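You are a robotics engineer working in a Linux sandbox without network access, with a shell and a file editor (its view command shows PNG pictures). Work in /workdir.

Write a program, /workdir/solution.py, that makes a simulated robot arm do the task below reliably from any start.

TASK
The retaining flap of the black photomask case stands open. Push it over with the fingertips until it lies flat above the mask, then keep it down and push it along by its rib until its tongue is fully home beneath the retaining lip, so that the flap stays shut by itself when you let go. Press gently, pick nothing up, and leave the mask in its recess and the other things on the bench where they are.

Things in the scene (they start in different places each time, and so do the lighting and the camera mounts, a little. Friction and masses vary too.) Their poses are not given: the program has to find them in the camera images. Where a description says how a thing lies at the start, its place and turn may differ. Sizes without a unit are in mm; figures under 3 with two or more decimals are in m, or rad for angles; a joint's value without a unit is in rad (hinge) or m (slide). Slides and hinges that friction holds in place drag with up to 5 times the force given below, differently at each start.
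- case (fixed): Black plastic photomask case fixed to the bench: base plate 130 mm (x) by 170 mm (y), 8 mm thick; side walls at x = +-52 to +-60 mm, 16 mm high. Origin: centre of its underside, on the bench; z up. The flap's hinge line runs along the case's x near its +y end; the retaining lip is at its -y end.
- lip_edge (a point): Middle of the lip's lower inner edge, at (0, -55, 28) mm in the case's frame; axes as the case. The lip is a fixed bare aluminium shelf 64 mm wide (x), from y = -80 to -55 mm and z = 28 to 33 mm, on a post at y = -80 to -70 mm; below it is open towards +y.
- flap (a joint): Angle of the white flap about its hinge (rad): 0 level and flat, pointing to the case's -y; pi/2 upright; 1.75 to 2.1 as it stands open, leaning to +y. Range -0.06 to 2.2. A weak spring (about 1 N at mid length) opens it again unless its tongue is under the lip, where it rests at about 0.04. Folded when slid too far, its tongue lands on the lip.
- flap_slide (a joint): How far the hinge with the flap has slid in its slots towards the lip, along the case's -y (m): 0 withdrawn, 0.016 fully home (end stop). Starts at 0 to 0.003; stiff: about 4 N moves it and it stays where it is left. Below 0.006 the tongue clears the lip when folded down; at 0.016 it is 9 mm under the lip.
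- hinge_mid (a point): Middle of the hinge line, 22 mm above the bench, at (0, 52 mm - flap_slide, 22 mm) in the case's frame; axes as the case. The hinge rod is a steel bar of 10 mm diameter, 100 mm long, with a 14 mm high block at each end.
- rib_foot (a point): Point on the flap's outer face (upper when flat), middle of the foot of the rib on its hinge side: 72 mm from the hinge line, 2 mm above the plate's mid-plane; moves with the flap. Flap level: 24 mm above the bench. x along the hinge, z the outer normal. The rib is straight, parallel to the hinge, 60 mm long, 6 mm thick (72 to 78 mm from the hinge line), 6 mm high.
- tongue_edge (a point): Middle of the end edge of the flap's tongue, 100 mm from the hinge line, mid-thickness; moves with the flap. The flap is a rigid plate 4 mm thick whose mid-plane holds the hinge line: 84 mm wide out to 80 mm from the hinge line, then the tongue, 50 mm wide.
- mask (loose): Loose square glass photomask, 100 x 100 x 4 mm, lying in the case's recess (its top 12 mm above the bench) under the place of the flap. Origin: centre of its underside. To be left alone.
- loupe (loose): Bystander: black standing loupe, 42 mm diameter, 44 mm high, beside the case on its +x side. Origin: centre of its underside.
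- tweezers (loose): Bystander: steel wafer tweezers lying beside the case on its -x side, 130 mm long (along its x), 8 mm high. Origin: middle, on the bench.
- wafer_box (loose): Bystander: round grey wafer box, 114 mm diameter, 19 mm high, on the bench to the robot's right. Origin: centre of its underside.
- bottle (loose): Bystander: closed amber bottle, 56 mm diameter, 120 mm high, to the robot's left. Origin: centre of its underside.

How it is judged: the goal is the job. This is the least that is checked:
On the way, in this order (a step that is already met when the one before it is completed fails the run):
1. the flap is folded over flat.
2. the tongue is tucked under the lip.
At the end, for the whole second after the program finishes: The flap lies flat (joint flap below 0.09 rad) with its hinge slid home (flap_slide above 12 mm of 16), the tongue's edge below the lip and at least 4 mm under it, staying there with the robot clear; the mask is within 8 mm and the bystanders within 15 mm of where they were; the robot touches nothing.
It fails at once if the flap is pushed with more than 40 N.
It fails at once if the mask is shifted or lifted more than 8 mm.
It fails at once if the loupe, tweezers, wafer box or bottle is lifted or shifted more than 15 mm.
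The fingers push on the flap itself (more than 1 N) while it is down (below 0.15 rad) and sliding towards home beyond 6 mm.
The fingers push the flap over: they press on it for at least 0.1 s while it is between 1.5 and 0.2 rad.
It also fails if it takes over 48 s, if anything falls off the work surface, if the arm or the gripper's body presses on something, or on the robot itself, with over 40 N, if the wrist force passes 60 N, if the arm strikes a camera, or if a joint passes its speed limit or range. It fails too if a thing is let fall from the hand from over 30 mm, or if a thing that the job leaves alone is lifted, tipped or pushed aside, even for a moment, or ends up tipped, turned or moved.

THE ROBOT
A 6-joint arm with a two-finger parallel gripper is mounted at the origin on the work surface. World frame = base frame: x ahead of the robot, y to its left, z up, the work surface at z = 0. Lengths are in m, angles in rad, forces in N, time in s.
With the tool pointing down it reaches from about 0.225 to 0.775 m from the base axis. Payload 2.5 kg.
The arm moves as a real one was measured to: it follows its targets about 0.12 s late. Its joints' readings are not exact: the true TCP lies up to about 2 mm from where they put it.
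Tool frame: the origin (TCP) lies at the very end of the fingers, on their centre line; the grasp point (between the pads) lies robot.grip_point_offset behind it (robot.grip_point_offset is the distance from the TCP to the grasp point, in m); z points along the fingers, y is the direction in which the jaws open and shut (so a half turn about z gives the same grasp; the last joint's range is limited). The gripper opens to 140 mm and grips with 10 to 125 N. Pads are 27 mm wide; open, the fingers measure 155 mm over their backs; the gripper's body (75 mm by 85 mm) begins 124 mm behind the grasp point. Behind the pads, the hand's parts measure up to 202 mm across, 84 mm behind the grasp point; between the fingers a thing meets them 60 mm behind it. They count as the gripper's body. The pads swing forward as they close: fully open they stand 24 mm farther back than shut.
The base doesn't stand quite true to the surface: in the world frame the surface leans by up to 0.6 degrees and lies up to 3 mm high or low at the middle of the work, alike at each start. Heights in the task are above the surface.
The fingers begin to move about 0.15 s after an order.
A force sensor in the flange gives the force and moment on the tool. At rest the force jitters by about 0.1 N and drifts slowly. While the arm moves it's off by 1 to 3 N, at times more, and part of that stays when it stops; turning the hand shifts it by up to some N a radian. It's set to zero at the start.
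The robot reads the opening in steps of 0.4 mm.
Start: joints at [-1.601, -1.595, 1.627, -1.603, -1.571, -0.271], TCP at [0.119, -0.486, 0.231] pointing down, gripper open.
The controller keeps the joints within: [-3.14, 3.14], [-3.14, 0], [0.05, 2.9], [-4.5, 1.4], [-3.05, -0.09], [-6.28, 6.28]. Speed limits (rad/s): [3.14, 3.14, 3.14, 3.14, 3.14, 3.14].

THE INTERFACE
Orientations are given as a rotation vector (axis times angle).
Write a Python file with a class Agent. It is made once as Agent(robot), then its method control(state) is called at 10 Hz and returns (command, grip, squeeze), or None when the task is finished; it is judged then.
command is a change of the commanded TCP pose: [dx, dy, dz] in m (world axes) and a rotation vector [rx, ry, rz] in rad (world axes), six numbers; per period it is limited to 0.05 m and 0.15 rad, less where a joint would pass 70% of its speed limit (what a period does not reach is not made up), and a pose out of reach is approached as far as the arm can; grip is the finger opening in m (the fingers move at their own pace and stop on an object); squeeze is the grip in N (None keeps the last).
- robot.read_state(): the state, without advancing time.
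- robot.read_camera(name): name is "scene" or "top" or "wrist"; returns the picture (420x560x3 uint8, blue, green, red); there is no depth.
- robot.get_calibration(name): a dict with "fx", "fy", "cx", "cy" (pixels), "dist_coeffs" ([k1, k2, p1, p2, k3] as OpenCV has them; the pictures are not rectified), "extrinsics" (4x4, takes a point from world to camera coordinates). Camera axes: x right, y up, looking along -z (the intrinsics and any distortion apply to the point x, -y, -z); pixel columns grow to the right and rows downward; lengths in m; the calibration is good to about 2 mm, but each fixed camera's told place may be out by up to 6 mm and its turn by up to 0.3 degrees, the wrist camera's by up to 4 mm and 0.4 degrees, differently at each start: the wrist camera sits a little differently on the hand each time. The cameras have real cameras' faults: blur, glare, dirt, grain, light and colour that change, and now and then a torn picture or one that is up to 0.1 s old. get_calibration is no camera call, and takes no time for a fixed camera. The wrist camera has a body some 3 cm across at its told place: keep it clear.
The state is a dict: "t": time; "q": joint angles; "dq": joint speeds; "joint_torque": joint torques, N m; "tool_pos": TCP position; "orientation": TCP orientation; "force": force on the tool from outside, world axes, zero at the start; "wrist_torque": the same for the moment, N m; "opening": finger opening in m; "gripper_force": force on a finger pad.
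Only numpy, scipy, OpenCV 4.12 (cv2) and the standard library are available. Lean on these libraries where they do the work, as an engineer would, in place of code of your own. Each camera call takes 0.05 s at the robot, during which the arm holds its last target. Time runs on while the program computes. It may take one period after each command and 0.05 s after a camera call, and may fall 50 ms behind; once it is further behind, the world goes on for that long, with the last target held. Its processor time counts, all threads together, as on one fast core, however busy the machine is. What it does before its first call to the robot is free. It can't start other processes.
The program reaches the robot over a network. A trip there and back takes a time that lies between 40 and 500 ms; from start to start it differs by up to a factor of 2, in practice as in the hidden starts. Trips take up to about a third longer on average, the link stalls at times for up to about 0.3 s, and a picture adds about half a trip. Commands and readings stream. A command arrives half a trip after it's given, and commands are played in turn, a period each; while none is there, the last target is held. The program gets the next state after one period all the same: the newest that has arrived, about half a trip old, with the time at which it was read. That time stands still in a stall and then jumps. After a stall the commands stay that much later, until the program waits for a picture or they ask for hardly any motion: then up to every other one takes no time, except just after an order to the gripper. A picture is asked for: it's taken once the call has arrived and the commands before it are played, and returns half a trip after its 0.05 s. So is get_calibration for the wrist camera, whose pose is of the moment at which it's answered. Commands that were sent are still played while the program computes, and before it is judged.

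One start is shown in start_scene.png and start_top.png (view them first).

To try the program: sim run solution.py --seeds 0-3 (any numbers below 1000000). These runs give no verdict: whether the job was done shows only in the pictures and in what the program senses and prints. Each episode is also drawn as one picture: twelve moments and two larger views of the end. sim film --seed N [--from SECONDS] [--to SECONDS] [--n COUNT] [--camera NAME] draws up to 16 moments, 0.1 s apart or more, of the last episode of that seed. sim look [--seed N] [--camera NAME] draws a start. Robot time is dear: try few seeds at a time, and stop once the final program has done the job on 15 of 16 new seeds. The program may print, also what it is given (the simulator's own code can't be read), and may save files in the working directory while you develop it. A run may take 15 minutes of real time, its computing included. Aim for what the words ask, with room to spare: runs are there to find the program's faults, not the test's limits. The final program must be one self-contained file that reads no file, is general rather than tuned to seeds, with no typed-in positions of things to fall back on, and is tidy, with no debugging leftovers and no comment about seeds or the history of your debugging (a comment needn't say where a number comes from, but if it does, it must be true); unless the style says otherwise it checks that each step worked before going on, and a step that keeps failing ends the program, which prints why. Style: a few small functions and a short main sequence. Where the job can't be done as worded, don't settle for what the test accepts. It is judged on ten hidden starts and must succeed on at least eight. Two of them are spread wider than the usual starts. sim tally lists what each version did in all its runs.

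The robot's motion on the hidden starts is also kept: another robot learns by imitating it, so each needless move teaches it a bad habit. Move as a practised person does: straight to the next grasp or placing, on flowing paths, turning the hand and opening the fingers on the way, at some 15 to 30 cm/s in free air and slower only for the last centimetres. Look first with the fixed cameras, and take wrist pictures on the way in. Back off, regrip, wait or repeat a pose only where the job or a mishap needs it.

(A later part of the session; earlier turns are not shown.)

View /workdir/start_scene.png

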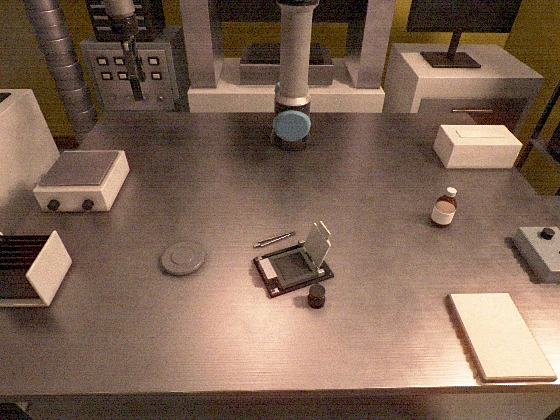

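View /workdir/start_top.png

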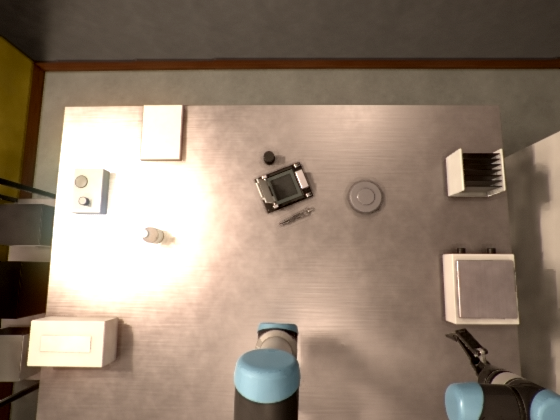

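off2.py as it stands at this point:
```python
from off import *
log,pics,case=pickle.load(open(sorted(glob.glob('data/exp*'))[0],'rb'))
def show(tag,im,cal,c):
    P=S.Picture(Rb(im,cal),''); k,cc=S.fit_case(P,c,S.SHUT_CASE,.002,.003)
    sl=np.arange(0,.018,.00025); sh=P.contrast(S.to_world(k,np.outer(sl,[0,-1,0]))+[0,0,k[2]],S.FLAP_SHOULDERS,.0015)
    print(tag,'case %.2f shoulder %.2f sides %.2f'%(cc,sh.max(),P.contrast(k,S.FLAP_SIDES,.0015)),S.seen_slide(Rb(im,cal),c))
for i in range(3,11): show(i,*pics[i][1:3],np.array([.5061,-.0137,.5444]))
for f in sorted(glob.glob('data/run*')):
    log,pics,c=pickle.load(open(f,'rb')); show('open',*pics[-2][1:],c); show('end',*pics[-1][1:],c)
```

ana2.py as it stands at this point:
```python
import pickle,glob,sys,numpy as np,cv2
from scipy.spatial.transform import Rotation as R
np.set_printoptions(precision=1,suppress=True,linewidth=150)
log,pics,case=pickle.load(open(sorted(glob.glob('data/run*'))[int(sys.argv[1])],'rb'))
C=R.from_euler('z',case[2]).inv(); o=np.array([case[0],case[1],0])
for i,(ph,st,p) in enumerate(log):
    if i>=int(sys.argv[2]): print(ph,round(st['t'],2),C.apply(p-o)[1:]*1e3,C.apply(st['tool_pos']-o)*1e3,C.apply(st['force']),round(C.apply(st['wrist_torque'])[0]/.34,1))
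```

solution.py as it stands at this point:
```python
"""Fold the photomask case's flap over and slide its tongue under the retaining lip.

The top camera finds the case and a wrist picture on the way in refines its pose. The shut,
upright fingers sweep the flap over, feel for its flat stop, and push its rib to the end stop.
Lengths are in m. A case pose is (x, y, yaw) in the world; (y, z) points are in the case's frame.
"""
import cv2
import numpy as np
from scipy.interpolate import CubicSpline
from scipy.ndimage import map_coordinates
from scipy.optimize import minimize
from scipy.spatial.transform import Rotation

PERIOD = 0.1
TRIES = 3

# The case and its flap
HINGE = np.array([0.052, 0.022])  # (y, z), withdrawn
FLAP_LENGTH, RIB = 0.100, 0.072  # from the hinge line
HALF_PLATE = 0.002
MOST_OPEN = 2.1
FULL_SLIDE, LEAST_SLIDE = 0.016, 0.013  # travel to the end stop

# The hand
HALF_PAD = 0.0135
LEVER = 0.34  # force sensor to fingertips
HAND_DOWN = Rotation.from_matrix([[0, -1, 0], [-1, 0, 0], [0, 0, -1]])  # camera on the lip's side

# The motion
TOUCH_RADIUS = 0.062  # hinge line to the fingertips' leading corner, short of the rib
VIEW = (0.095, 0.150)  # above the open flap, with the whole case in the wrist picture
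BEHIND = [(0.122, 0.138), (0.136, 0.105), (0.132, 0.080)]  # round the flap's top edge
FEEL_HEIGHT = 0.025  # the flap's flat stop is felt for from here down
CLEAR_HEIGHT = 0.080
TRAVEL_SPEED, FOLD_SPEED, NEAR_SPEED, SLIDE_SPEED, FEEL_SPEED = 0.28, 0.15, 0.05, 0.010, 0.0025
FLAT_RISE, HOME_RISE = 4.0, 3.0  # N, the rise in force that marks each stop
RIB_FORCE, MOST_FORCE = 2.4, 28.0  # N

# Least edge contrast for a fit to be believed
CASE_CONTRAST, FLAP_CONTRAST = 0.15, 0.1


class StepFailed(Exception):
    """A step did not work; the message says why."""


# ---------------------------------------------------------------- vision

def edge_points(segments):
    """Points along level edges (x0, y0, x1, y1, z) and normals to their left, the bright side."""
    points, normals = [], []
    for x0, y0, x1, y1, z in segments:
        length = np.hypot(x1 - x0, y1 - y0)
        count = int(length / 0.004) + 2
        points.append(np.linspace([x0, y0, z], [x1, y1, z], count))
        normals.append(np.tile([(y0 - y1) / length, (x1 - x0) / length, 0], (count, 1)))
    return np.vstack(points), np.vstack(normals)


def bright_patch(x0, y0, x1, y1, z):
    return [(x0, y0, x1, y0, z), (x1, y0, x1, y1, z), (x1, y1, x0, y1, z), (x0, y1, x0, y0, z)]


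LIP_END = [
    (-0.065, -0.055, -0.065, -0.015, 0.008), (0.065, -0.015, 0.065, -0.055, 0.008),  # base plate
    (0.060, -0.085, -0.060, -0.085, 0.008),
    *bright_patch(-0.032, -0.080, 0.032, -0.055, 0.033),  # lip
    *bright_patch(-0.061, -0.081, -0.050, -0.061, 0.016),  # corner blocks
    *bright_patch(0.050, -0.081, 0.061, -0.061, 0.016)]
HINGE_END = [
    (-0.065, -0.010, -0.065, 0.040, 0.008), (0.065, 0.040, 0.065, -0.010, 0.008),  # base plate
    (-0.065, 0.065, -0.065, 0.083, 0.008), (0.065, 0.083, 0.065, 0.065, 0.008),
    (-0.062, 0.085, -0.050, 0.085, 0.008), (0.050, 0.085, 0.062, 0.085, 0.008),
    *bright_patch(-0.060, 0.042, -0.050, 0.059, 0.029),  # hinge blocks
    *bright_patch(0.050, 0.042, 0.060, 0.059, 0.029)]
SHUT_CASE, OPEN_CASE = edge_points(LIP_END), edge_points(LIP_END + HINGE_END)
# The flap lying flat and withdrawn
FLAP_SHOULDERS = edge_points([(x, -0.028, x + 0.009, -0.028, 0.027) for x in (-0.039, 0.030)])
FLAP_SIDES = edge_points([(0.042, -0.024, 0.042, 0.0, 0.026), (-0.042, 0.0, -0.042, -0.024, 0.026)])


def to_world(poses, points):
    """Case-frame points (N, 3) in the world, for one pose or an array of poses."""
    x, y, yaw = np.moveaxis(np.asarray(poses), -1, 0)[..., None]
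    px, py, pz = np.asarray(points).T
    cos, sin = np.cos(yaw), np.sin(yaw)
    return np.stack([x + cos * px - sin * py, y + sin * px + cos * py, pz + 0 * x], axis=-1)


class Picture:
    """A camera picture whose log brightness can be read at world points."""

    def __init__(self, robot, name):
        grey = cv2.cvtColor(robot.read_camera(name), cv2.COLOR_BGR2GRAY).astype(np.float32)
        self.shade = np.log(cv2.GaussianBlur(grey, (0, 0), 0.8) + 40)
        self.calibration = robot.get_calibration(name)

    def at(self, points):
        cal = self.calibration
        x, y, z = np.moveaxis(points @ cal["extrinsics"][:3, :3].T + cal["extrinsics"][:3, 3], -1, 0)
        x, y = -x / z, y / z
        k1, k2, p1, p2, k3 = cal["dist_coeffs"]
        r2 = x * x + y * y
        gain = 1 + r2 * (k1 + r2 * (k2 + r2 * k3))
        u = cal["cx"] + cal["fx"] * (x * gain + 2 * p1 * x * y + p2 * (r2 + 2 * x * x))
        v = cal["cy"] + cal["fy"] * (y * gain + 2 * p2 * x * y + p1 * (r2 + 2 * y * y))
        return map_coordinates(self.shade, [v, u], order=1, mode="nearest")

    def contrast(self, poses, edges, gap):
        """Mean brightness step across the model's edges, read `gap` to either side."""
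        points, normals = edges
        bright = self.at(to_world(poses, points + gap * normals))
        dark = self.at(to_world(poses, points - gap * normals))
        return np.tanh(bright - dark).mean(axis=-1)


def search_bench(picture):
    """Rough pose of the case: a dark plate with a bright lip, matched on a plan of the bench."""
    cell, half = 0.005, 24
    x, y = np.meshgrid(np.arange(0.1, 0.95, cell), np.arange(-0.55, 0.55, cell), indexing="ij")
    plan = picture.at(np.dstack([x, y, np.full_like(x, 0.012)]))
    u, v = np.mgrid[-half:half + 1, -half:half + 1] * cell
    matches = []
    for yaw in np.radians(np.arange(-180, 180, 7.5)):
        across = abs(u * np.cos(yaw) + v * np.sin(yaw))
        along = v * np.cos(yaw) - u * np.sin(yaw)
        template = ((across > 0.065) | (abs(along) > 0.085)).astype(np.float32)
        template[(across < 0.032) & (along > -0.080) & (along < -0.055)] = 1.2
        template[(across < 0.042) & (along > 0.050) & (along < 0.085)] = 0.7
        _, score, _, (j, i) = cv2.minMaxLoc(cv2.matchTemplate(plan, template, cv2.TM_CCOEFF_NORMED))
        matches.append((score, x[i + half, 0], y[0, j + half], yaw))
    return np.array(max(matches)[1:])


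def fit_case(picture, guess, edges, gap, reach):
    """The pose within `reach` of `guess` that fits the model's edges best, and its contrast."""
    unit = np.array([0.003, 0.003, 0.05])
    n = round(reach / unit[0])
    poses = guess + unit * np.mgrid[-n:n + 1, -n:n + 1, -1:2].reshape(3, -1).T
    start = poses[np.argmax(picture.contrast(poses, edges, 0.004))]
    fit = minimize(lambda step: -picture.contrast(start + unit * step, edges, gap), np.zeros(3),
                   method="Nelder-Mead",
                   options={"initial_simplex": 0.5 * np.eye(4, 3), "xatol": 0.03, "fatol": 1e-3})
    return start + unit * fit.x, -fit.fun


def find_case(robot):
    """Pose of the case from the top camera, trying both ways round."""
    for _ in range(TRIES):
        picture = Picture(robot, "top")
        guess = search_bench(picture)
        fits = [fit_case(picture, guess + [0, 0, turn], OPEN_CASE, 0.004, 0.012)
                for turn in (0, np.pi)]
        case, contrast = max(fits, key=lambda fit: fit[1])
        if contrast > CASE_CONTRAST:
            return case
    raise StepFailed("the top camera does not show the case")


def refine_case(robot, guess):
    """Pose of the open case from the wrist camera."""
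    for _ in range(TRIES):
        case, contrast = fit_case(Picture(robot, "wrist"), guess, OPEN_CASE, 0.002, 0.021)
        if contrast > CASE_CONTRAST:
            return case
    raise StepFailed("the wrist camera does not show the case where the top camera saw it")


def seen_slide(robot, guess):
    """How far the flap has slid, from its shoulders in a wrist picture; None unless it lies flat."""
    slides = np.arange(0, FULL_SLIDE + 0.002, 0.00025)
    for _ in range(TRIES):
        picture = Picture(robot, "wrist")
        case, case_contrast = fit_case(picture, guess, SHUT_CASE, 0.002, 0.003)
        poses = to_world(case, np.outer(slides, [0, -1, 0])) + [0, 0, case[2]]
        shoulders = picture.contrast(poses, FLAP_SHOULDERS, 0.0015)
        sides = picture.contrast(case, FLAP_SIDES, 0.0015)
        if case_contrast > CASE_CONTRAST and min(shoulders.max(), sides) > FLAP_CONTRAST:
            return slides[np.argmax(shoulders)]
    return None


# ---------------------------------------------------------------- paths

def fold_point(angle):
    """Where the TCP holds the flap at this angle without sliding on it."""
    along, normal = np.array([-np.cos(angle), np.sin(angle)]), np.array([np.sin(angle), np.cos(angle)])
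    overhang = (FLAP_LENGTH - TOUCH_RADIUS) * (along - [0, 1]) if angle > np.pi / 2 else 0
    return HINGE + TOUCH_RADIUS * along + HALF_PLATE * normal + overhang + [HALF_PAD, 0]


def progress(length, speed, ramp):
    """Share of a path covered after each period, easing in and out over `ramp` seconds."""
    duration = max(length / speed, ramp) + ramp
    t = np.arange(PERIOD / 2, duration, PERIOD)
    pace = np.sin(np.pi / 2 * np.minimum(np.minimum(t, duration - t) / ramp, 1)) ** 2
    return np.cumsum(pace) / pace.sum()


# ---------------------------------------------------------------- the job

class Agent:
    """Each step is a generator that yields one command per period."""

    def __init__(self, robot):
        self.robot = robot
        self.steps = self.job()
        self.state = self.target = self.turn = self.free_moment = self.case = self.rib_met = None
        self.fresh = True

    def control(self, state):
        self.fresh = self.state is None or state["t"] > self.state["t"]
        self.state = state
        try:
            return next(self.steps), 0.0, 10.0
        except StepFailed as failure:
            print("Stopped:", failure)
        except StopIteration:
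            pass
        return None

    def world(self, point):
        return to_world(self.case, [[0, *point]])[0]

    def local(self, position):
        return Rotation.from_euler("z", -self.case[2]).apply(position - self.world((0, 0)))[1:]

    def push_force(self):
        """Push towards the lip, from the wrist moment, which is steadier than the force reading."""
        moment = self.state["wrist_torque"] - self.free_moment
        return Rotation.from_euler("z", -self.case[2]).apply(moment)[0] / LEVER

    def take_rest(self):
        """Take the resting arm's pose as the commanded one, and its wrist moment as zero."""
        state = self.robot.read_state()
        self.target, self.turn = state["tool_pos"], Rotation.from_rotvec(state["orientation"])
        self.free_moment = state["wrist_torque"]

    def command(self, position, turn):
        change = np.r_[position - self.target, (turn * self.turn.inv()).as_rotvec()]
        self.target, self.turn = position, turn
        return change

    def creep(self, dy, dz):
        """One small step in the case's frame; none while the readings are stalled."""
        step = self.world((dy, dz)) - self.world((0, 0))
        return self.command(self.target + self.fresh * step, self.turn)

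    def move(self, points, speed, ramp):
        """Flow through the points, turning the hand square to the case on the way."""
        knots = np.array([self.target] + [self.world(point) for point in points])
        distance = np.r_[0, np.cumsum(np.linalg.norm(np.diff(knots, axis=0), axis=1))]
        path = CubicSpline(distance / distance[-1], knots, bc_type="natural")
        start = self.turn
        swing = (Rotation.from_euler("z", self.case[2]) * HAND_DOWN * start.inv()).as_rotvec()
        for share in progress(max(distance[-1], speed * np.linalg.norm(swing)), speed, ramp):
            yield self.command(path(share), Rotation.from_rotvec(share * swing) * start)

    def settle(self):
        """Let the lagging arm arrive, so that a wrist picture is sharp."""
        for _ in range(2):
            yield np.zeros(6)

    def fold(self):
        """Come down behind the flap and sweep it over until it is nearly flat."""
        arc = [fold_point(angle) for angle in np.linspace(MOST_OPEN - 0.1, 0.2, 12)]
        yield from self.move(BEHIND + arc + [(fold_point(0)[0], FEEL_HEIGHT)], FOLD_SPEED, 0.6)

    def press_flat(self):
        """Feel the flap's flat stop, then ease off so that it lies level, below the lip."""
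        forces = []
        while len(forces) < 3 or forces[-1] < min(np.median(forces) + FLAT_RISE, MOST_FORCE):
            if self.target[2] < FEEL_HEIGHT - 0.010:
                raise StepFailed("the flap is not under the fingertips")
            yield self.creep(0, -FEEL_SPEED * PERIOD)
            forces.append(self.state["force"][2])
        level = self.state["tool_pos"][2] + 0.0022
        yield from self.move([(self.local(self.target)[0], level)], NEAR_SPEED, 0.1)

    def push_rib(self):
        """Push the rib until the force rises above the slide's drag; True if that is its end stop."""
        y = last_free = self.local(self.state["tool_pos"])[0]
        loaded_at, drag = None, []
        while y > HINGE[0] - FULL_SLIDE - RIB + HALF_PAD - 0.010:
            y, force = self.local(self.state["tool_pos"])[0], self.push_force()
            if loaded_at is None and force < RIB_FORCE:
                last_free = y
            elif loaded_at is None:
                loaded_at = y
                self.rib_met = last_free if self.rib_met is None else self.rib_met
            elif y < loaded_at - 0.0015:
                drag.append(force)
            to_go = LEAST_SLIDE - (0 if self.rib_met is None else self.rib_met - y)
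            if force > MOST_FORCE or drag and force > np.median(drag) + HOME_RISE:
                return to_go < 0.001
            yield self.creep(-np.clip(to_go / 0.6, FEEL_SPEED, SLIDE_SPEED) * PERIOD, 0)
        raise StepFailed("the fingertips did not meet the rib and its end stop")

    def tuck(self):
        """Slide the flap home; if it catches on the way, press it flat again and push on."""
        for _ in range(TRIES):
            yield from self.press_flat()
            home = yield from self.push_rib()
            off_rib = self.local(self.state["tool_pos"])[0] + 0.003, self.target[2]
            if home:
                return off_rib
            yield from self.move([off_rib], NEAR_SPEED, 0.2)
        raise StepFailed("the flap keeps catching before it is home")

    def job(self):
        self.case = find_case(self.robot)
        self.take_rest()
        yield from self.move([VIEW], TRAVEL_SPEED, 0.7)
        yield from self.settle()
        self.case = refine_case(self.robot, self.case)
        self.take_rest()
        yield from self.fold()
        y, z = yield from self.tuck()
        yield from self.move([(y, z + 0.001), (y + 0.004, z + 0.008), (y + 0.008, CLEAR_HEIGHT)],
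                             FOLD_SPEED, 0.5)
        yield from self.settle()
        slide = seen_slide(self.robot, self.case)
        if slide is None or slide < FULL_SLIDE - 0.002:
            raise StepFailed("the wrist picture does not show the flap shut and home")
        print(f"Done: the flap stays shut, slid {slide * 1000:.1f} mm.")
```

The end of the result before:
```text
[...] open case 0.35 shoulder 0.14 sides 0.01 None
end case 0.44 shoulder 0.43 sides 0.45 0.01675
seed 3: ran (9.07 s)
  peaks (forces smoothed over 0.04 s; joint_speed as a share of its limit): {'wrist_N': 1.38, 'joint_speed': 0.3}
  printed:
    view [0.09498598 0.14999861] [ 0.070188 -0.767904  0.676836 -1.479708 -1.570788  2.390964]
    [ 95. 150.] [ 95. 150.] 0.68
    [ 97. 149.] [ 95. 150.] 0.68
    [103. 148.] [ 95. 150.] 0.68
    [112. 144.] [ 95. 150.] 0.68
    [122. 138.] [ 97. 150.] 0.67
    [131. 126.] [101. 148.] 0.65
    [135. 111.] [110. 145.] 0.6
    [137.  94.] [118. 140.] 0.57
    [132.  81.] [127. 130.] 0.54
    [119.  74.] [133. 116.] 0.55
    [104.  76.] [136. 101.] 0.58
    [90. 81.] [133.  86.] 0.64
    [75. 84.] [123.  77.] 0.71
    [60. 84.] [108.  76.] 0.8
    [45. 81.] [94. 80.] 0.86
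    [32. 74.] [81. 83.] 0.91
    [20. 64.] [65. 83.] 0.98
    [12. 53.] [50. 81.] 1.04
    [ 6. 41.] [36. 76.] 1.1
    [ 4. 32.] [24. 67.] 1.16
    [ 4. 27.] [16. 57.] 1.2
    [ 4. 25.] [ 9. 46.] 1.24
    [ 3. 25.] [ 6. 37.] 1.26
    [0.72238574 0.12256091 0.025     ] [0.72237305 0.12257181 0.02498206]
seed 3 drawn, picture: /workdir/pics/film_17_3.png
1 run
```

```bash
cd /workdir; cat solution.py dbg_tail.py > dbg.py; sim run dbg.py --seeds 5-11 | grep -v drawn; python3 off2.py | tail -14; python3 - <<'E'
import pickle,glob,numpy as np
from scipy.spatial.transform import Rotation as R
np.set_printoptions(precision=1,suppress=True,linewidth=200)
for f in sorted(glob.glob('/workdir/data/run*'))[3:]:
    log,pics,c=pickle.load(open(f,'rb')); C=R.from_euler('z',c[2]).inv()
    print('Fz',np.array([l[1]['force'][2] for l in log if l[0].startswith('tuck/press')]))
    print('M ',np.array([C.apply(l[1]['wrist_torque'])[0]/.34 for l in log if l[0]=='tuck/push_rib']))
E
```

```text
seed 5: ran (15.19 s, 0.1 s of it while the program computed)
  peaks (forces smoothed over 0.04 s; joint_speed as a share of its limit): {'wrist_N': 18.05, 'joint_speed': 0.27}
  printed:
    fit [ 0.6309 -0.0808 -0.2701] 0.324
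    fit [ 0.6263 -0.0966  2.8528] 0.202
    fit [ 0.6322 -0.0811 -0.2546] 0.376
    fit [ 0.6316 -0.0826 -0.2549] 0.412
    Done: the flap stays shut, slid 16.2 mm.
    fold/move t 3.7-6.2 end [ 5.2 33.8]
    tuck/press_flat t 6.3-7.3 end [ 3.7 23.4]
    tuck/push_rib t 7.6-12.2 end [-21.2  25.4]
    maxF [ 2.9 18.5  9.2] rib_met -0.0037440201371812505 drag 12.2
seed 6: ran (14.52 s, 0.11 s of it while the program computed)
  peaks (forces smoothed over 0.04 s; joint_speed as a share of its limit): {'wrist_N': 17.37, 'joint_speed': 0.25}
  printed:
    fit [ 0.6447 -0.1236 -0.1525] 0.372
    fit [ 0.6416 -0.141   2.9735] 0.25
    fit [ 0.6477 -0.1198 -0.1433] 0.311
    fit [ 0.6458 -0.1199 -0.1424] 0.37
    Done: the flap stays shut, slid 16.2 mm.
    fold/move t 3.6-6.1 end [ 5.8 36.4]
    tuck/press_flat t 6.2-6.9 end [ 3.7 24.1]
    tuck/push_rib t 7.2-11.6 end [-23.9  25.9]
    maxF [ 2.5 17.   8.4] rib_met -0.008265585783788701 drag 12.2
seed 7: ran (16.82 s, 0.05 s of it while the program computed)
  peaks (forces smoothed over 0.04 s; joint_speed as a share of its limit): {'wrist_N': 16.74, 'joint_speed': 0.28}
  printed:
    fit [ 0.6647  0.0827 -0.3207] 0.441
    fit [0.6595 0.0677 2.7924] 0.226
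    fit [ 0.6688  0.0871 -0.318 ] 0.357
    fit [ 0.6674  0.0854 -0.3192] 0.426
    Done: the flap stays shut, slid 15.5 mm.
    fold/move t 4.2-6.9 end [ 7.7 42.7]
    tuck/press_flat t 7.0-8.4 end [ 3.7 22.6]
    tuck/push_rib t 8.7-13.7 end [-24.7  24.9]
    maxF [ 2.9 16.2 10.7] rib_met -0.007606279367167584 drag 10.7
seed 8: ran (15.97 s, 0.05 s of it while the program computed)
  peaks (forces smoothed over 0.04 s; joint_speed as a share of its limit): {'wrist_N': 16.98, 'joint_speed': 0.27}
  printed:
    fit [0.5149 0.0929 0.3324] 0.427
    fit [0.5205 0.0765 3.4621] 0.267
    fit [0.515  0.0998 0.3476] 0.377
    fit [0.5151 0.0981 0.3485] 0.422
    Done: the flap stays shut, slid 16.5 mm.
    fold/move t 3.8-6.3 end [ 5.7 37. ]
    tuck/press_flat t 6.4-8.0 end [ 3.4 21.7]
    tuck/push_rib t 8.3-13.0 end [-25.2  23.5]
    maxF [ 2.2 17.3 10. ] rib_met -0.009266959607526711 drag 11.7
seed 9: ran (13.64 s, 0.05 s of it while the program computed)
  peaks (forces smoothed over 0.04 s; joint_speed as a share of its limit): {'wrist_N': 18.42, 'joint_speed': 0.24}
  printed:
    fit [0.6088 0.0591 0.3245] 0.353
    fit [0.6143 0.0426 3.4453] 0.227
    fit [0.6013 0.0575 0.3397] 0.294
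    fit [0.6007 0.057  0.3394] 0.377
    fit [0.6008 0.057  0.3393] 0.379
    fit [0.6008 0.0571 0.3395] 0.378
    Stopped: the wrist picture does not show the flap shut and home
    fold/move t 3.9-6.5 end [ 6.3 39.1]
    tuck/press_flat t 6.6-8.0 end [ 3.5 22.4]
    tuck/push_rib t 8.3-9.9 end [-8.6 24.4]
    maxF [ 3.9 12.6 14.6] rib_met 0.0035054783557626414 drag 0.7
seed 10: ran (14.44 s, 0.05 s of it while the program computed)
  peaks (forces smoothed over 0.04 s; joint_speed as a share of its limit): {'wrist_N': 16.98, 'joint_speed': 0.29}
  printed:
    fit [ 0.6204 -0.0974 -0.4356] 0.376
    fit [ 0.6127 -0.1131  2.691 ] 0.226
    fit [ 0.627  -0.095  -0.4113] 0.374
    fit [ 0.6255 -0.0955 -0.4143] 0.437
    Done: the flap stays shut, slid 16.2 mm.
    fold/move t 3.7-6.2 end [19.  61.8]
    tuck/press_flat t 6.3-7.1 end [ 3.6 23.9]
    tuck/push_rib t 7.4-11.4 end [-25.6  26.1]
    maxF [ 3.4 18.1  9.9] rib_met -0.011650935583964715 drag 12.0
seed 11: ran (15.99 s, 0.05 s of it while the program computed)
  peaks (forces smoothed over 0.04 s; joint_speed as a share of its limit): {'wrist_N': 14.19, 'joint_speed': 0.31}
  printed:
    fit [ 0.5862  0.0769 -0.5642] 0.301
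    fit [0.5771 0.0623 2.5652] 0.16
    fit [ 0.595   0.0837 -0.558 ] 0.377
    fit [ 0.5942  0.0826 -0.5569] 0.423
    Done: the flap stays shut, slid 17.2 mm.
    fold/move t 4.1-6.8 end [ 5.4 35.7]
    tuck/press_flat t 6.9-8.3 end [ 3.6 22.5]
    tuck/push_rib t 8.6-12.9 end [-26.7  24.9]
    maxF [ 3.5 14.4 11.5] rib_met -0.01144914336974765 drag 7.9
7 run
open case 0.33 shoulder 0.13 sides -0.01 None
end case 0.37 shoulder 0.27 sides 0.25 0.01625
open case 0.36 shoulder 0.15 sides -0.00 None
end case 0.42 shoulder 0.44 sides 0.41 0.0165
open case 0.33 shoulder 0.11 sides -0.02 None
end case 0.43 shoulder 0.27 sides 0.36 0.0155
open case 0.37 shoulder 0.15 sides -0.01 None
end case 0.41 shoulder 0.35 sides 0.40 0.01625
open case 0.38 shoulder 0.15 sides -0.03 None
end case 0.38 shoulder 0.16 sides -0.03 None
open case 0.37 shoulder 0.11 sides -0.01 None
end case 0.44 shoulder 0.41 sides 0.44 0.01625
open case 0.37 shoulder 0.16 sides -0.01 None
end case 0.42 shoulder 0.39 sides 0.43 0.01725
Fz [1.7 0.7 1.8 1.6 1.6 1.4 1.8 4.4 6.3 8.4]
M  [ 1.6  0.7  0.7  0.6  0.5  0.6  0.6  0.6  0.6  0.6  0.6  0.7  0.7  0.7  0.8  4.7  9.2 12.2 12.3 12.2 12.2 12.2 12.1 12.2 12.2 12.2 12.2 12.2 12.2 12.3 12.2 12.2 12.2 12.2 12.2 12.2 12.2 12.2 12.2
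 12.2 12.2 12.2 12.7 13.6 14.9]
Fz [ 1.3  0.5  0.9  1.1  1.   0.8  1.   1.1  1.3  1.5  2.   2.4  2.2  2.2  2.6  2.5  4.5  7.2 10. ]
M  [ 0.8  0.   1.   0.6  0.6  0.6  0.6  0.6  0.7  0.7  0.7  0.8  0.8  0.8  0.8  0.8  5.9 11.4 11.7 11.7 11.7 11.7 11.7 11.8 11.7 11.8 11.8 11.8 11.8 11.6 11.7 11.7 11.7 11.7 11.7 11.7 11.7 11.7 11.7
 11.7 11.7 11.7 11.7 11.7 11.7 11.7 12.5 13.8]
Fz [1.6 1.  1.2 1.8 1.9 2.2 2.5 2.6 2.7 2.7 2.8 2.3 2.  3.2 5.6 7.2 8.6]
M  [-0.8 -0.1  0.6  0.9  0.9  0.8  0.8  0.8  0.8  0.8  0.8  0.8  0.8  0.8  0.8  3.7  8.7 10.9 10.9 10.9 10.9 10.9 10.8 10.9 10.9 10.9 10.8 10.8 10.8 10.8 10.7 10.7 10.7 10.7 10.7 10.7 10.7 10.7 10.7
 10.7 10.8 10.8 10.8 10.8 10.7 10.8 10.7 10.7 10.7 11.4 12.3]
Fz [0.8 0.8 1.6 1.6 1.8 1.6 1.6 1.6 1.8 2.9 5.3 7.3 9.2]
M  [ 1.   0.7  0.8  0.7  0.8  0.8  0.8  0.8  0.8  0.8  0.8  2.9  7.2 12.2 12.2 12.3 12.3 12.3 12.3 12.2 12.3 12.3 12.3 12.2 12.2 12.2 12.2 12.1 12.2 12.2 12.2 12.2 12.2 12.2 12.2 12.2 12.2 12.2 12.2
 12.2 12.2 12.2 12.2 12.2 12.6 13.8 14.8]
Fz [ 0.2 -0.2  0.7  0.5  0.7  0.9  1.1  1.1  1.2  1.2  1.3  1.3  1.2  1.5  4.6  6.8  9.3]
M  [2.6 1.6 0.8 0.8 0.5 0.6 0.6 0.6 0.6 0.7 0.7 0.7 0.7 0.7 0.7 0.8 3.6]
Fz [1.3 0.3 1.7 1.3 1.9 2.3 2.  2.1 4.8 6.7 9.2]
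M  [ 0.4  0.6  0.8  0.5  0.5  0.4  0.5  0.5  0.5  0.6  0.6  0.6  0.7  0.7  0.7  0.7  0.7  0.7  0.7  7.2 12.  12.1 12.1 12.1 12.1 12.1 12.1 12.1 12.1 12.1 12.1 12.  12.  12.  12.  12.  12.  12.  12.
 12.  14.8]
Fz [1.2 1.5 1.8 1.7 1.8 1.8 2.6 2.9 2.5 2.4 2.8 2.4 2.7 2.6 5.3 7.2 9.3]
M  [-2.3 -0.7  0.2  0.9  0.6  0.6  0.6  0.6  0.6  0.7  0.7  0.7  0.7  0.7  0.7  0.8  0.8  0.8  0.8  6.   8.   8.   8.   8.   8.   8.   8.   8.   8.   8.   8.   8.   7.9  7.9  7.9  7.9  7.9  7.9  7.9
  7.9  7.9  7.9  8.8 10.2]
```

```bash
cd /workdir; python3 - <<'E'
s=open('solution.py').read()
a=s.index('        y = last_free =');b=s.index('        raise StepFailed("the fingertips did not meet')
s=s[:a]+'''        y = last_free = self.local(self.state["tool_pos"])[0]
        loaded = []  # (y, force) since the fingertips were last free of the rib
        while y > HINGE[0] - FULL_SLIDE - RIB + HALF_PAD - 0.012:
            y, force = self.local(self.state["tool_pos"])[0], self.push_force()
            if force < RIB_FORCE:
                last_free, loaded = y, []
            else:
                loaded.append((y, force))
            drag = [push for at, push in loaded if at < loaded[0][0] - 0.0015]
            rib_met = last_free if self.rib_met is None else self.rib_met
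            to_go = LEAST_SLIDE - (rib_met - y)
            if force > MOST_FORCE or drag and force > np.median(drag) + HOME_RISE:
                self.rib_met = rib_met
                return to_go < 0.001
            yield self.creep(-np.clip(to_go / 0.6, FEEL_SPEED, SLIDE_SPEED) * PERIOD, 0)
'''+s[b:]
s=s.replace("FEEL_HEIGHT = 0.025","FEEL_HEIGHT = 0.026")
open('solution.py','w').write(s)
E
cat solution.py dbg_tail.py > dbg.py; sim run dbg.py --seeds 9; 
# mishap test: hold the flap too high on the first push so that the tongue catches on the lip
(cat solution.py | sed 's/level = self.state\["tool_pos"\]\[2\] + 0.0022/level = self.state["tool_pos"][2] + (0.0022 if self.rib_met is not None else 0.0062)/'; cat dbg_tail.py) > jam.py; sim run jam.py --seeds 4; python3 ana2.py -1 75; sed -n '/^class Agent/,$p' solution.py
```

```text
seed 9: ran (15.6 s, 0.05 s of it while the program computed)
  peaks (forces smoothed over 0.04 s; joint_speed as a share of its limit): {'wrist_N': 18.7, 'joint_speed': 0.24}
  printed:
    fit [0.6088 0.0591 0.3245] 0.353
    fit [0.6143 0.0426 3.4453] 0.227
    fit [0.6013 0.0574 0.3403] 0.295
    fit [0.6008 0.0568 0.3399] 0.362
    Done: the flap stays shut, slid 15.5 mm.
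    fold/move t 3.9-6.5 end [ 6.4 39.4]
    tuck/press_flat t 6.6-8.4 end [ 3.5 22.4]
    tuck/push_rib t 8.7-12.5 end [-22.1  24.1]
    maxF [ 4.3 18.2 10.6] rib_met -0.007766933154359265 drag 12.4
seed 9 drawn, picture: /workdir/pics/film_25_9.png
1 run
seed 4: ran (20.66 s, 0.06 s of it while the program computed)
  peaks (forces smoothed over 0.04 s; joint_speed as a share of its limit): {'wrist_N': 29.21, 'joint_speed': 0.3}
  printed:
    fit [ 0.5952  0.0247 -0.513 ] 0.425
    fit [0.5866 0.0093 2.6107] 0.236
    fit [ 0.6021  0.0271 -0.4935] 0.38
    fit [ 0.6003  0.0256 -0.4931] 0.435
    Done: the flap stays shut, slid 16.8 mm.
    fold/move t 3.9-6.5 end [ 6.7 39.7]
    tuck/press_flat t 6.6-14.2 end [-11.8  22.3]
    tuck/push_rib t 8.6-17.7 end [-23.9  24.6]
    maxF [ 3.8 30.7  9.3] rib_met -0.006884798673808532 drag 12.2
seed 4 drawn, picture: /workdir/pics/film_26_4.png
1 run
tuck/press_flat 8.11 [ 3.5 22. ] [ 0.1  3.6 23. ] [-1.   2.4  1.6] 0.4
tuck/press_flat 8.21 [ 3.5 21.7] [ 0.1  3.6 22.7] [-1.1  2.5  2.5] 0.3
tuck/press_flat 8.31 [ 3.5 21.5] [ 0.2  3.6 22.6] [-1.9  2.1  5. ] -0.1
tuck/press_flat/move 8.4 [ 3.5 23.9] [ 0.2  3.6 22.5] [-3.   1.8  7. ] -0.4
tuck/press_flat/move 8.51 [ 3.5 28.7] [ 0.2  3.6 22.4] [-3.8  1.4  9.3] -0.8
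tuck/push_rib 8.61 [ 2.5 28.7] [ 0.2  3.6 22.5] [-3.4  1.3  7.6] -0.7
tuck/push_rib 8.69 [ 1.5 28.7] [ 0.   3.6 23.4] [-0.1  2.7 -0. ] 0.6
tuck/push_rib 8.81 [ 0.5 28.7] [ 0.   3.5 27.1] [-1.   1.9  0.8] 0.5
tuck/push_rib 8.88 [-0.5 28.7] [ 0.1  3.1 28.4] [-0.8  2.2  0.8] 0.6
tuck/push_rib 9.0 [-1.5 28.7] [ 0.1  2.  28.7] [-0.6  2.2  0.1] 0.6
tuck/push_rib 9.11 [-2.5 28.7] [ 0.   0.9 28.8] [-0.7  2.5  1. ] 0.9
tuck/push_rib 9.18 [-3.5 28.7] [ 0.   0.2 28.8] [-1.4  2.9  1.2] 1.0
tuck/push_rib 9.3 [-4.5 28.7] [ 0.  -1.  28.8] [-1.   2.6  0.9] 1.0
tuck/push_rib 9.41 [-5.5 28.7] [ 0.  -2.  28.8] [-1.3  2.9  1.1] 1.0
tuck/push_rib 9.51 [-6.5 28.7] [ 0.  -3.  28.8] [-1.   2.6  1.3] 1.0
tuck/push_rib 9.6 [-7.5 28.7] [ 0.1 -4.  28.8] [-0.8  2.6  1. ] 0.9
tuck/push_rib 9.71 [-8.5 28.7] [ 0.  -5.  28.8] [-0.5  2.6  1. ] 0.9
tuck/push_rib 9.8 [-9.5 28.7] [ 0.1 -6.  28.8] [-0.3  2.5  0.8] 0.9
tuck/push_rib 9.89 [-10.5  28.7] [ 0.  -6.9 28.8] [-0.8  2.3  1. ] 0.9
tuck/push_rib 10.01 [-11.5  28.7] [-0.  -7.4 28.8] [-0.2  9.2 -0.5] 7.3
tuck/push_rib 10.09 [-12.5  28.7] [-0.  -7.6 28.9] [ 0.1 13.6 -1.4] 11.8
tuck/push_rib 10.21 [-13.5  28.7] [-0.1 -8.5 29. ] [ 0.2 14.7 -1.2] 12.4
tuck/push_rib 10.28 [-14.5  28.7] [-0.1 -9.2 29. ] [-0.  13.9 -1.1] 12.3
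tuck/push_rib 10.39 [-15.5  28.7] [ -0.1 -10.3  29. ] [ 0.  13.9 -1.4] 12.3
tuck/push_rib 10.51 [-16.5  28.7] [ -0.1 -11.4  29. ] [-0.4 13.8 -1. ] 12.3
tuck/push_rib 10.6 [-17.5  28.7] [ -0.1 -12.4  29. ] [-0.1 14.2 -1.1] 12.4
tuck/push_rib 10.71 [-18.5  28.7] [ -0.1 -13.4  29. ] [-0.2 14.2 -1.2] 12.3
tuck/push_rib 10.81 [-19.4  28.7] [ -0.1 -14.4  29. ] [-0.1 14.1 -1.4] 13.1
tuck/move 10.91 [-18.8  28.7] [ -0.1 -14.7  29. ] [ 0.7 21.6 -3.2] 19.7
tuck/move 11.01 [-15.6  28.7] [ -0.1 -14.9  29.1] [ 1.7 27.3 -5.1] 25.3
tuck/move 11.11 [-12.3  28.7] [ -0.2 -15.1  29.1] [ 2.9 30.7 -6.6] 29.0
tuck/move 11.21 [-11.7  28.7] [ -0.2 -14.8  29.1] [ 2.  26.4 -5. ] 24.7
tuck/press_flat 11.29 [-11.7  28.5] [ -0.2 -14.3  29. ] [-0.5 14.1 -1. ] 12.1
tuck/press_flat 11.38 [-11.7  28.2] [ -0.1 -13.6  28.8] [-2.1  1.4  1.3] -0.6
tuck/press_flat 11.51 [-11.7  28. ] [  0.  -12.1  28.8] [-1.1  1.6  0.8] -0.4
tuck/press_flat 11.6 [-11.7  27.7] [  0.  -11.9  28.6] [-1.2  1.   0.9] -0.7
tuck/press_flat 11.7 [-11.7  27.5] [  0.1 -11.8  28.4] [-1.3  1.2  0.7] -0.7
tuck/press_flat 11.8 [-11.7  27.2] [  0.1 -11.8  28.2] [-1.   1.1  1.3] -0.9
tuck/press_flat 11.91 [-11.7  27. ] [  0.1 -11.8  27.9] [-1.1  0.8  1.4] -1.0
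tuck/press_flat 12.01 [-11.7  26.7] [  0.1 -11.8  27.6] [-0.7  1.3  0.9] -0.6
tuck/press_flat 12.11 [-11.7  26.5] [  0.1 -11.8  27.4] [-0.7  1.2  0.9] -0.6
tuck/press_flat 12.2 [-11.7  26.2] [  0.1 -11.8  27.1] [-0.8  1.6  0.9] -0.6
tuck/press_flat 12.3 [-11.7  26. ] [  0.1 -11.8  26.9] [-0.7  1.2  0.8] -0.7
tuck/press_flat 12.41 [-11.7  25.7] [  0.1 -11.8  26.6] [-0.8  1.5  1.4] -0.6
tuck/press_flat 12.51 [-11.7  25.5] [  0.1 -11.8  26.4] [-0.5  1.6  1.1] -0.6
tuck/press_flat 12.6 [-11.7  25.2] [  0.1 -11.8  26.2] [-0.9  1.5  0.9] -0.6
tuck/press_flat 12.71 [-11.7  25. ] [  0.1 -11.8  25.9] [-1.1  1.4  1.2] -0.6
tuck/press_flat 12.81 [-11.7  24.7] [  0.1 -11.8  25.7] [-0.7  1.1  1.3] -0.7
tuck/press_flat 12.88 [-11.7  24.5] [  0.1 -11.8  25.5] [-0.9  1.4  1.1] -0.6
tuck/press_flat 12.99 [-11.7  24.2] [  0.1 -11.8  25.2] [-0.8  1.2  1.3] -0.7
tuck/press_flat 13.11 [-11.7  24. ] [  0.1 -11.8  24.9] [-1.1  0.9  1.4] -0.8
tuck/press_flat 13.2 [-11.7  23.7] [  0.1 -11.8  24.7] [-1.1  1.2  2. ] -0.8
tuck/press_flat 13.31 [-11.7  23.5] [  0.1 -11.8  24.4] [-1.4  1.3  2.2] -0.8
tuck/press_flat 13.41 [-11.7  23.2] [  0.1 -11.8  24.2] [-1.1  1.2  2.1] -0.8
tuck/press_flat 13.51 [-11.7  23. ] [  0.1 -11.8  23.9] [-1.1  1.   1.8] -0.8
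tuck/press_flat 13.6 [-11.7  22.7] [  0.1 -11.8  23.7] [-1.3  1.1  2. ] -0.8
tuck/press_flat 13.71 [-11.7  22.5] [  0.1 -11.8  23.4] [-1.3  1.3  1.9] -0.9
tuck/press_flat 13.81 [-11.7  22.2] [  0.1 -11.8  23.2] [-1.1  1.   1.6] -0.8
tuck/press_flat 13.9 [-11.7  22. ] [  0.1 -11.8  23. ] [-1.2  1.3  1.8] -0.8
tuck/press_flat 13.99 [-11.7  21.7] [  0.1 -11.8  22.7] [-1.   1.3  1.7] -0.8
tuck/press_flat 14.11 [-11.7  21.5] [  0.1 -11.8  22.4] [-0.8  1.1  1.6] -0.8
tuck/press_flat 14.2 [-11.7  21.2] [  0.1 -11.8  22.3] [-1.3  0.4  3.5] -1.0
tuck/press_flat/move 14.31 [-11.7  22.8] [  0.2 -11.8  22.1] [-2.4  0.6  5.4] -1.4
tuck/press_flat/move 14.4 [-11.7  24.3] [  0.2 -11.8  22. ] [-2.8  0.1  7.2] -1.7
tuck/push_rib 14.5 [-12.7  24.3] [  0.3 -11.8  22. ] [-3.5 -0.2  8.8] -1.9
tuck/push_rib 14.61 [-13.7  24.3] [  0.1 -11.8  22.5] [-0.7  1.3  1.2] -0.5
tuck/push_rib 14.69 [-14.7  24.3] [  0.1 -11.8  23.4] [-1.1  1.4  0.8] -0.4
tuck/push_rib 14.8 [-15.7  24.3] [  0.1 -12.2  24.2] [-0.5  2.3  1.1] 0.9
tuck/push_rib 14.91 [-16.7  24.3] [  0.1 -13.1  24.4] [-0.7  2.3  0.3] 0.8
tuck/push_rib 15.01 [-17.7  24.3] [  0.  -14.1  24.4] [-0.7  2.1  0.7] 0.8
tuck/push_rib 15.09 [-18.6  24.3] [  0.  -14.6  24.4] [-0.3  5.8  0. ] 4.9
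tuck/push_rib 15.21 [-19.4  24.3] [ -0.  -14.9  24.5] [ 0.2 12.7 -0.4] 11.3
tuck/push_rib 15.31 [-20.1  24.3] [ -0.  -15.5  24.6] [ 0.4 14.  -0.9] 12.3
tuck/push_rib 15.41 [-20.7  24.3] [ -0.  -16.3  24.6] [-0.3 13.8  0. ] 12.3
tuck/push_rib 15.51 [-21.2  24.3] [ -0.1 -17.2  24.6] [-0.1 13.9 -0.5] 12.3
tuck/push_rib 15.61 [-21.5  24.3] [ -0.1 -18.   24.6] [-0.2 14.1  0. ] 12.3
tuck/push_rib 15.71 [-21.7  24.3] [ -0.1 -18.6  24.6] [-0.3 13.7  0.1] 12.3
tuck/push_rib 15.81 [-22.   24.3] [ -0.1 -19.2  24.6] [-0.6 13.8  0.4] 12.3
tuck/push_rib 15.91 [-22.2  24.3] [ -0.1 -19.5  24.6] [-0.4 13.9  0.2] 12.3
tuck/push_rib 15.98 [-22.5  24.3] [ -0.1 -19.8  24.6] [-0.5 13.9  0.1] 12.3
tuck/push_rib 16.08 [-22.7  24.3] [ -0.  -20.   24.6] [-0.6 13.9  0.4] 12.2
tuck/push_rib 16.19 [-23.   24.3] [ -0.  -20.3  24.6] [-0.7 13.7  0.1] 12.2
tuck/push_rib 16.3 [-23.2  24.3] [ -0.1 -20.6  24.6] [-0.7 13.4 -0.1] 12.2
tuck/push_rib 16.41 [-23.5  24.3] [ -0.  -20.8  24.6] [-0.9 13.6  0.1] 12.2
tuck/push_rib 16.51 [-23.7  24.3] [ -0.1 -21.1  24.6] [-0.8 13.7  0.2] 12.2
tuck/push_rib 16.6 [-24.   24.3] [ -0.1 -21.3  24.6] [-0.5 13.9  0.1] 12.2
tuck/push_rib 16.71 [-24.2  24.3] [ -0.  -21.6  24.6] [-0.5 14.   0.3] 12.3
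tuck/push_rib 16.81 [-24.5  24.3] [ -0.1 -21.8  24.6] [-0.6 13.7  0.2] 12.2
tuck/push_rib 16.9 [-24.7  24.3] [ -0.1 -22.   24.6] [-0.7 13.5  0.1] 12.2
tuck/push_rib 17.01 [-25.   24.3] [ -0.1 -22.3  24.6] [-0.8 13.7  0.3] 12.2
tuck/push_rib 17.09 [-25.2  24.3] [ -0.1 -22.6  24.6] [-0.8 14.   0.2] 12.2
tuck/push_rib 17.21 [-25.5  24.3] [ -0.1 -22.8  24.6] [-0.8 13.7  0.1] 12.2
tuck/push_rib 17.31 [-25.7  24.3] [ -0.1 -23.1  24.6] [-0.9 13.6  0.1] 12.2
tuck/push_rib 17.4 [-26.   24.3] [ -0.  -23.3  24.6] [-0.6 14.   0.4] 12.3
tuck/push_rib 17.5 [-26.2  24.3] [ -0.  -23.6  24.7] [-0.4 14.2  0.1] 12.3
tuck/push_rib 17.61 [-26.5  24.3] [ -0.1 -23.8  24.6] [-0.4 15.   0.3] 13.1
tuck/push_rib 17.7 [-26.7  24.3] [ -0.1 -23.9  24.6] [-0.4 16.4 -0.3] 14.3
move 17.81 [-26.4  24.3] [ -0.1 -23.9  24.7] [-0.  17.9 -0.2] 15.7
move 17.91 [-23.7  24.5] [ -0.1 -24.   24.7] [-0.2 19.3 -0.4] 17.1
move 18.01 [-18.9  27.4] [ -0.1 -24.   24.7] [ 0.1 20.1 -0.7] 18.1
move 18.11 [-15.5  37.5] [ -0.1 -23.9  24.7] [ 0.  18.3 -0.3] 16.1
move 18.18 [-13.4  49.8] [ -0.2 -23.5  24.7] [-0.5  9.4  0.2] 8.1
move 18.31 [-12.6  61.7] [ -0.1 -21.   26.6] [-0.7  1.  -1.5] -0.1
move 18.41 [-12.6  71.3] [ -0.2 -17.3  33.4] [-1.5  0.9  0. ] 0.2
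move 18.51 [-12.8  77.3] [ -0.  -14.6  44.2] [-0.2  1.6 -0.3] 0.2
move 18.61 [-12.9  79.7] [  0.1 -13.1  55.9] [-1.2  1.6  0.1] 0.2
move 18.7 [-12.9  80. ] [  0.1 -12.7  65.6] [-1.7  1.7  0.4] 0.2
settle 18.8 [-12.9  80. ] [  0.2 -12.7  73.4] [-1.   1.6  0.1] 0.2
settle 18.9 [-12.9  80. ] [  0.1 -12.8  77.9] [-0.8  0.8  0.7] 0.1
 18.98 [-12.9  80. ] [  0.1 -12.8  79.4] [-0.7  1.4  0.1] 0.2
class Agent:
    """Each step is a generator that yields one command per period."""

    def __init__(self, robot):
        self.robot = robot
        self.steps = self.job()
        self.state = self.target = self.turn = self.free_moment = self.case = self.rib_met = None
        self.fresh = True

    def control(self, state):
        self.fresh = self.state is None or state["t"] > self.state["t"]
        self.state = state
        try:
            return next(self.steps), 0.0, 10.0
        except StepFailed as failure:
            print("Stopped:", failure)
        except StopIteration:
            pass
        return None

    def world(self, point):
        return to_world(self.case, [[0, *point]])[0]

    def local(self, position):
        return Rotation.from_euler("z", -self.case[2]).apply(position - self.world((0, 0)))[1:]

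    def push_force(self):
        """Push towards the lip, from the wrist moment, which is steadier than the force reading."""
        moment = self.state["wrist_torque"] - self.free_moment
        return Rotation.from_euler("z", -self.case[2]).apply(moment)[0] / LEVER

    def take_rest(self):
        """Take the resting arm's pose as the commanded one, and its wrist moment as zero."""
        state = self.robot.read_state()
        self.target, self.turn = state["tool_pos"], Rotation.from_rotvec(state["orientation"])
        self.free_moment = state["wrist_torque"]

    def command(self, position, turn):
        change = np.r_[position - self.target, (turn * self.turn.inv()).as_rotvec()]
        self.target, self.turn = position, turn
        return change

    def creep(self, dy, dz):
        """One small step in the case's frame; none while the readings are stalled."""
        step = self.world((dy, dz)) - self.world((0, 0))
        return self.command(self.target + self.fresh * step, self.turn)

    def move(self, points, speed, ramp):
        """Flow through the points, turning the hand square to the case on the way."""
        knots = np.array([self.target] + [self.world(point) for point in points])
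        distance = np.r_[0, np.cumsum(np.linalg.norm(np.diff(knots, axis=0), axis=1))]
        path = CubicSpline(distance / distance[-1], knots, bc_type="natural")
        start = self.turn
        swing = (Rotation.from_euler("z", self.case[2]) * HAND_DOWN * start.inv()).as_rotvec()
        for share in progress(max(distance[-1], speed * np.linalg.norm(swing)), speed, ramp):
            yield self.command(path(share), Rotation.from_rotvec(share * swing) * start)

    def settle(self):
        """Let the lagging arm arrive, so that a wrist picture is sharp."""
        for _ in range(2):
            yield np.zeros(6)

    def fold(self):
        """Come down behind the flap and sweep it over until it is nearly flat."""
        arc = [fold_point(angle) for angle in np.linspace(MOST_OPEN - 0.1, 0.2, 12)]
        yield from self.move(BEHIND + arc + [(fold_point(0)[0], FEEL_HEIGHT)], FOLD_SPEED, 0.6)

    def press_flat(self):
        """Feel the flap's flat stop, then ease off so that it lies level, below the lip."""
        forces = []
        while len(forces) < 3 or forces[-1] < min(np.median(forces) + FLAT_RISE, MOST_FORCE):
            if self.target[2] < FEEL_HEIGHT - 0.010:
                raise StepFailed("the flap is not under the fingertips")
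            yield self.creep(0, -FEEL_SPEED * PERIOD)
            forces.append(self.state["force"][2])
        level = self.state["tool_pos"][2] + 0.0022
        yield from self.move([(self.local(self.target)[0], level)], NEAR_SPEED, 0.1)

    def push_rib(self):
        """Push the rib until the force rises above the slide's drag; True if that is its end stop."""
        y = last_free = self.local(self.state["tool_pos"])[0]
        loaded = []  # (y, force) since the fingertips were last free of the rib
        while y > HINGE[0] - FULL_SLIDE - RIB + HALF_PAD - 0.012:
            y, force = self.local(self.state["tool_pos"])[0], self.push_force()
            if force < RIB_FORCE:
                last_free, loaded = y, []
            else:
                loaded.append((y, force))
            drag = [push for at, push in loaded if at < loaded[0][0] - 0.0015]
            rib_met = last_free if self.rib_met is None else self.rib_met
            to_go = LEAST_SLIDE - (rib_met - y)
            if force > MOST_FORCE or drag and force > np.median(drag) + HOME_RISE:
                self.rib_met = rib_met
                return to_go < 0.001
            yield self.creep(-np.clip(to_go / 0.6, FEEL_SPEED, SLIDE_SPEED) * PERIOD, 0)
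        raise StepFailed("the fingertips did not meet the rib and its end stop")

    def tuck(self):
        """Slide the flap home; if it catches on the way, press it flat again and push on."""
        for _ in range(TRIES):
            yield from self.press_flat()
            home = yield from self.push_rib()
            off_rib = self.local(self.state["tool_pos"])[0] + 0.003, self.target[2]
            if home:
                return off_rib
            yield from self.move([off_rib], NEAR_SPEED, 0.2)
        raise StepFailed("the flap keeps catching before it is home")

    def job(self):
        self.case = find_case(self.robot)
        self.take_rest()
        yield from self.move([VIEW], TRAVEL_SPEED, 0.7)
        yield from self.settle()
        self.case = refine_case(self.robot, self.case)
        self.take_rest()
        yield from self.fold()
        y, z = yield from self.tuck()
        yield from self.move([(y, z + 0.001), (y + 0.004, z + 0.008), (y + 0.008, CLEAR_HEIGHT)],
                             FOLD_SPEED, 0.5)
        yield from self.settle()
        slide = seen_slide(self.robot, self.case)
        if slide is None or slide < FULL_SLIDE - 0.002:
            raise StepFailed("the wrist picture does not show the flap shut and home")
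        print(f"Done: the flap stays shut, slid {slide * 1000:.1f} mm.")
```

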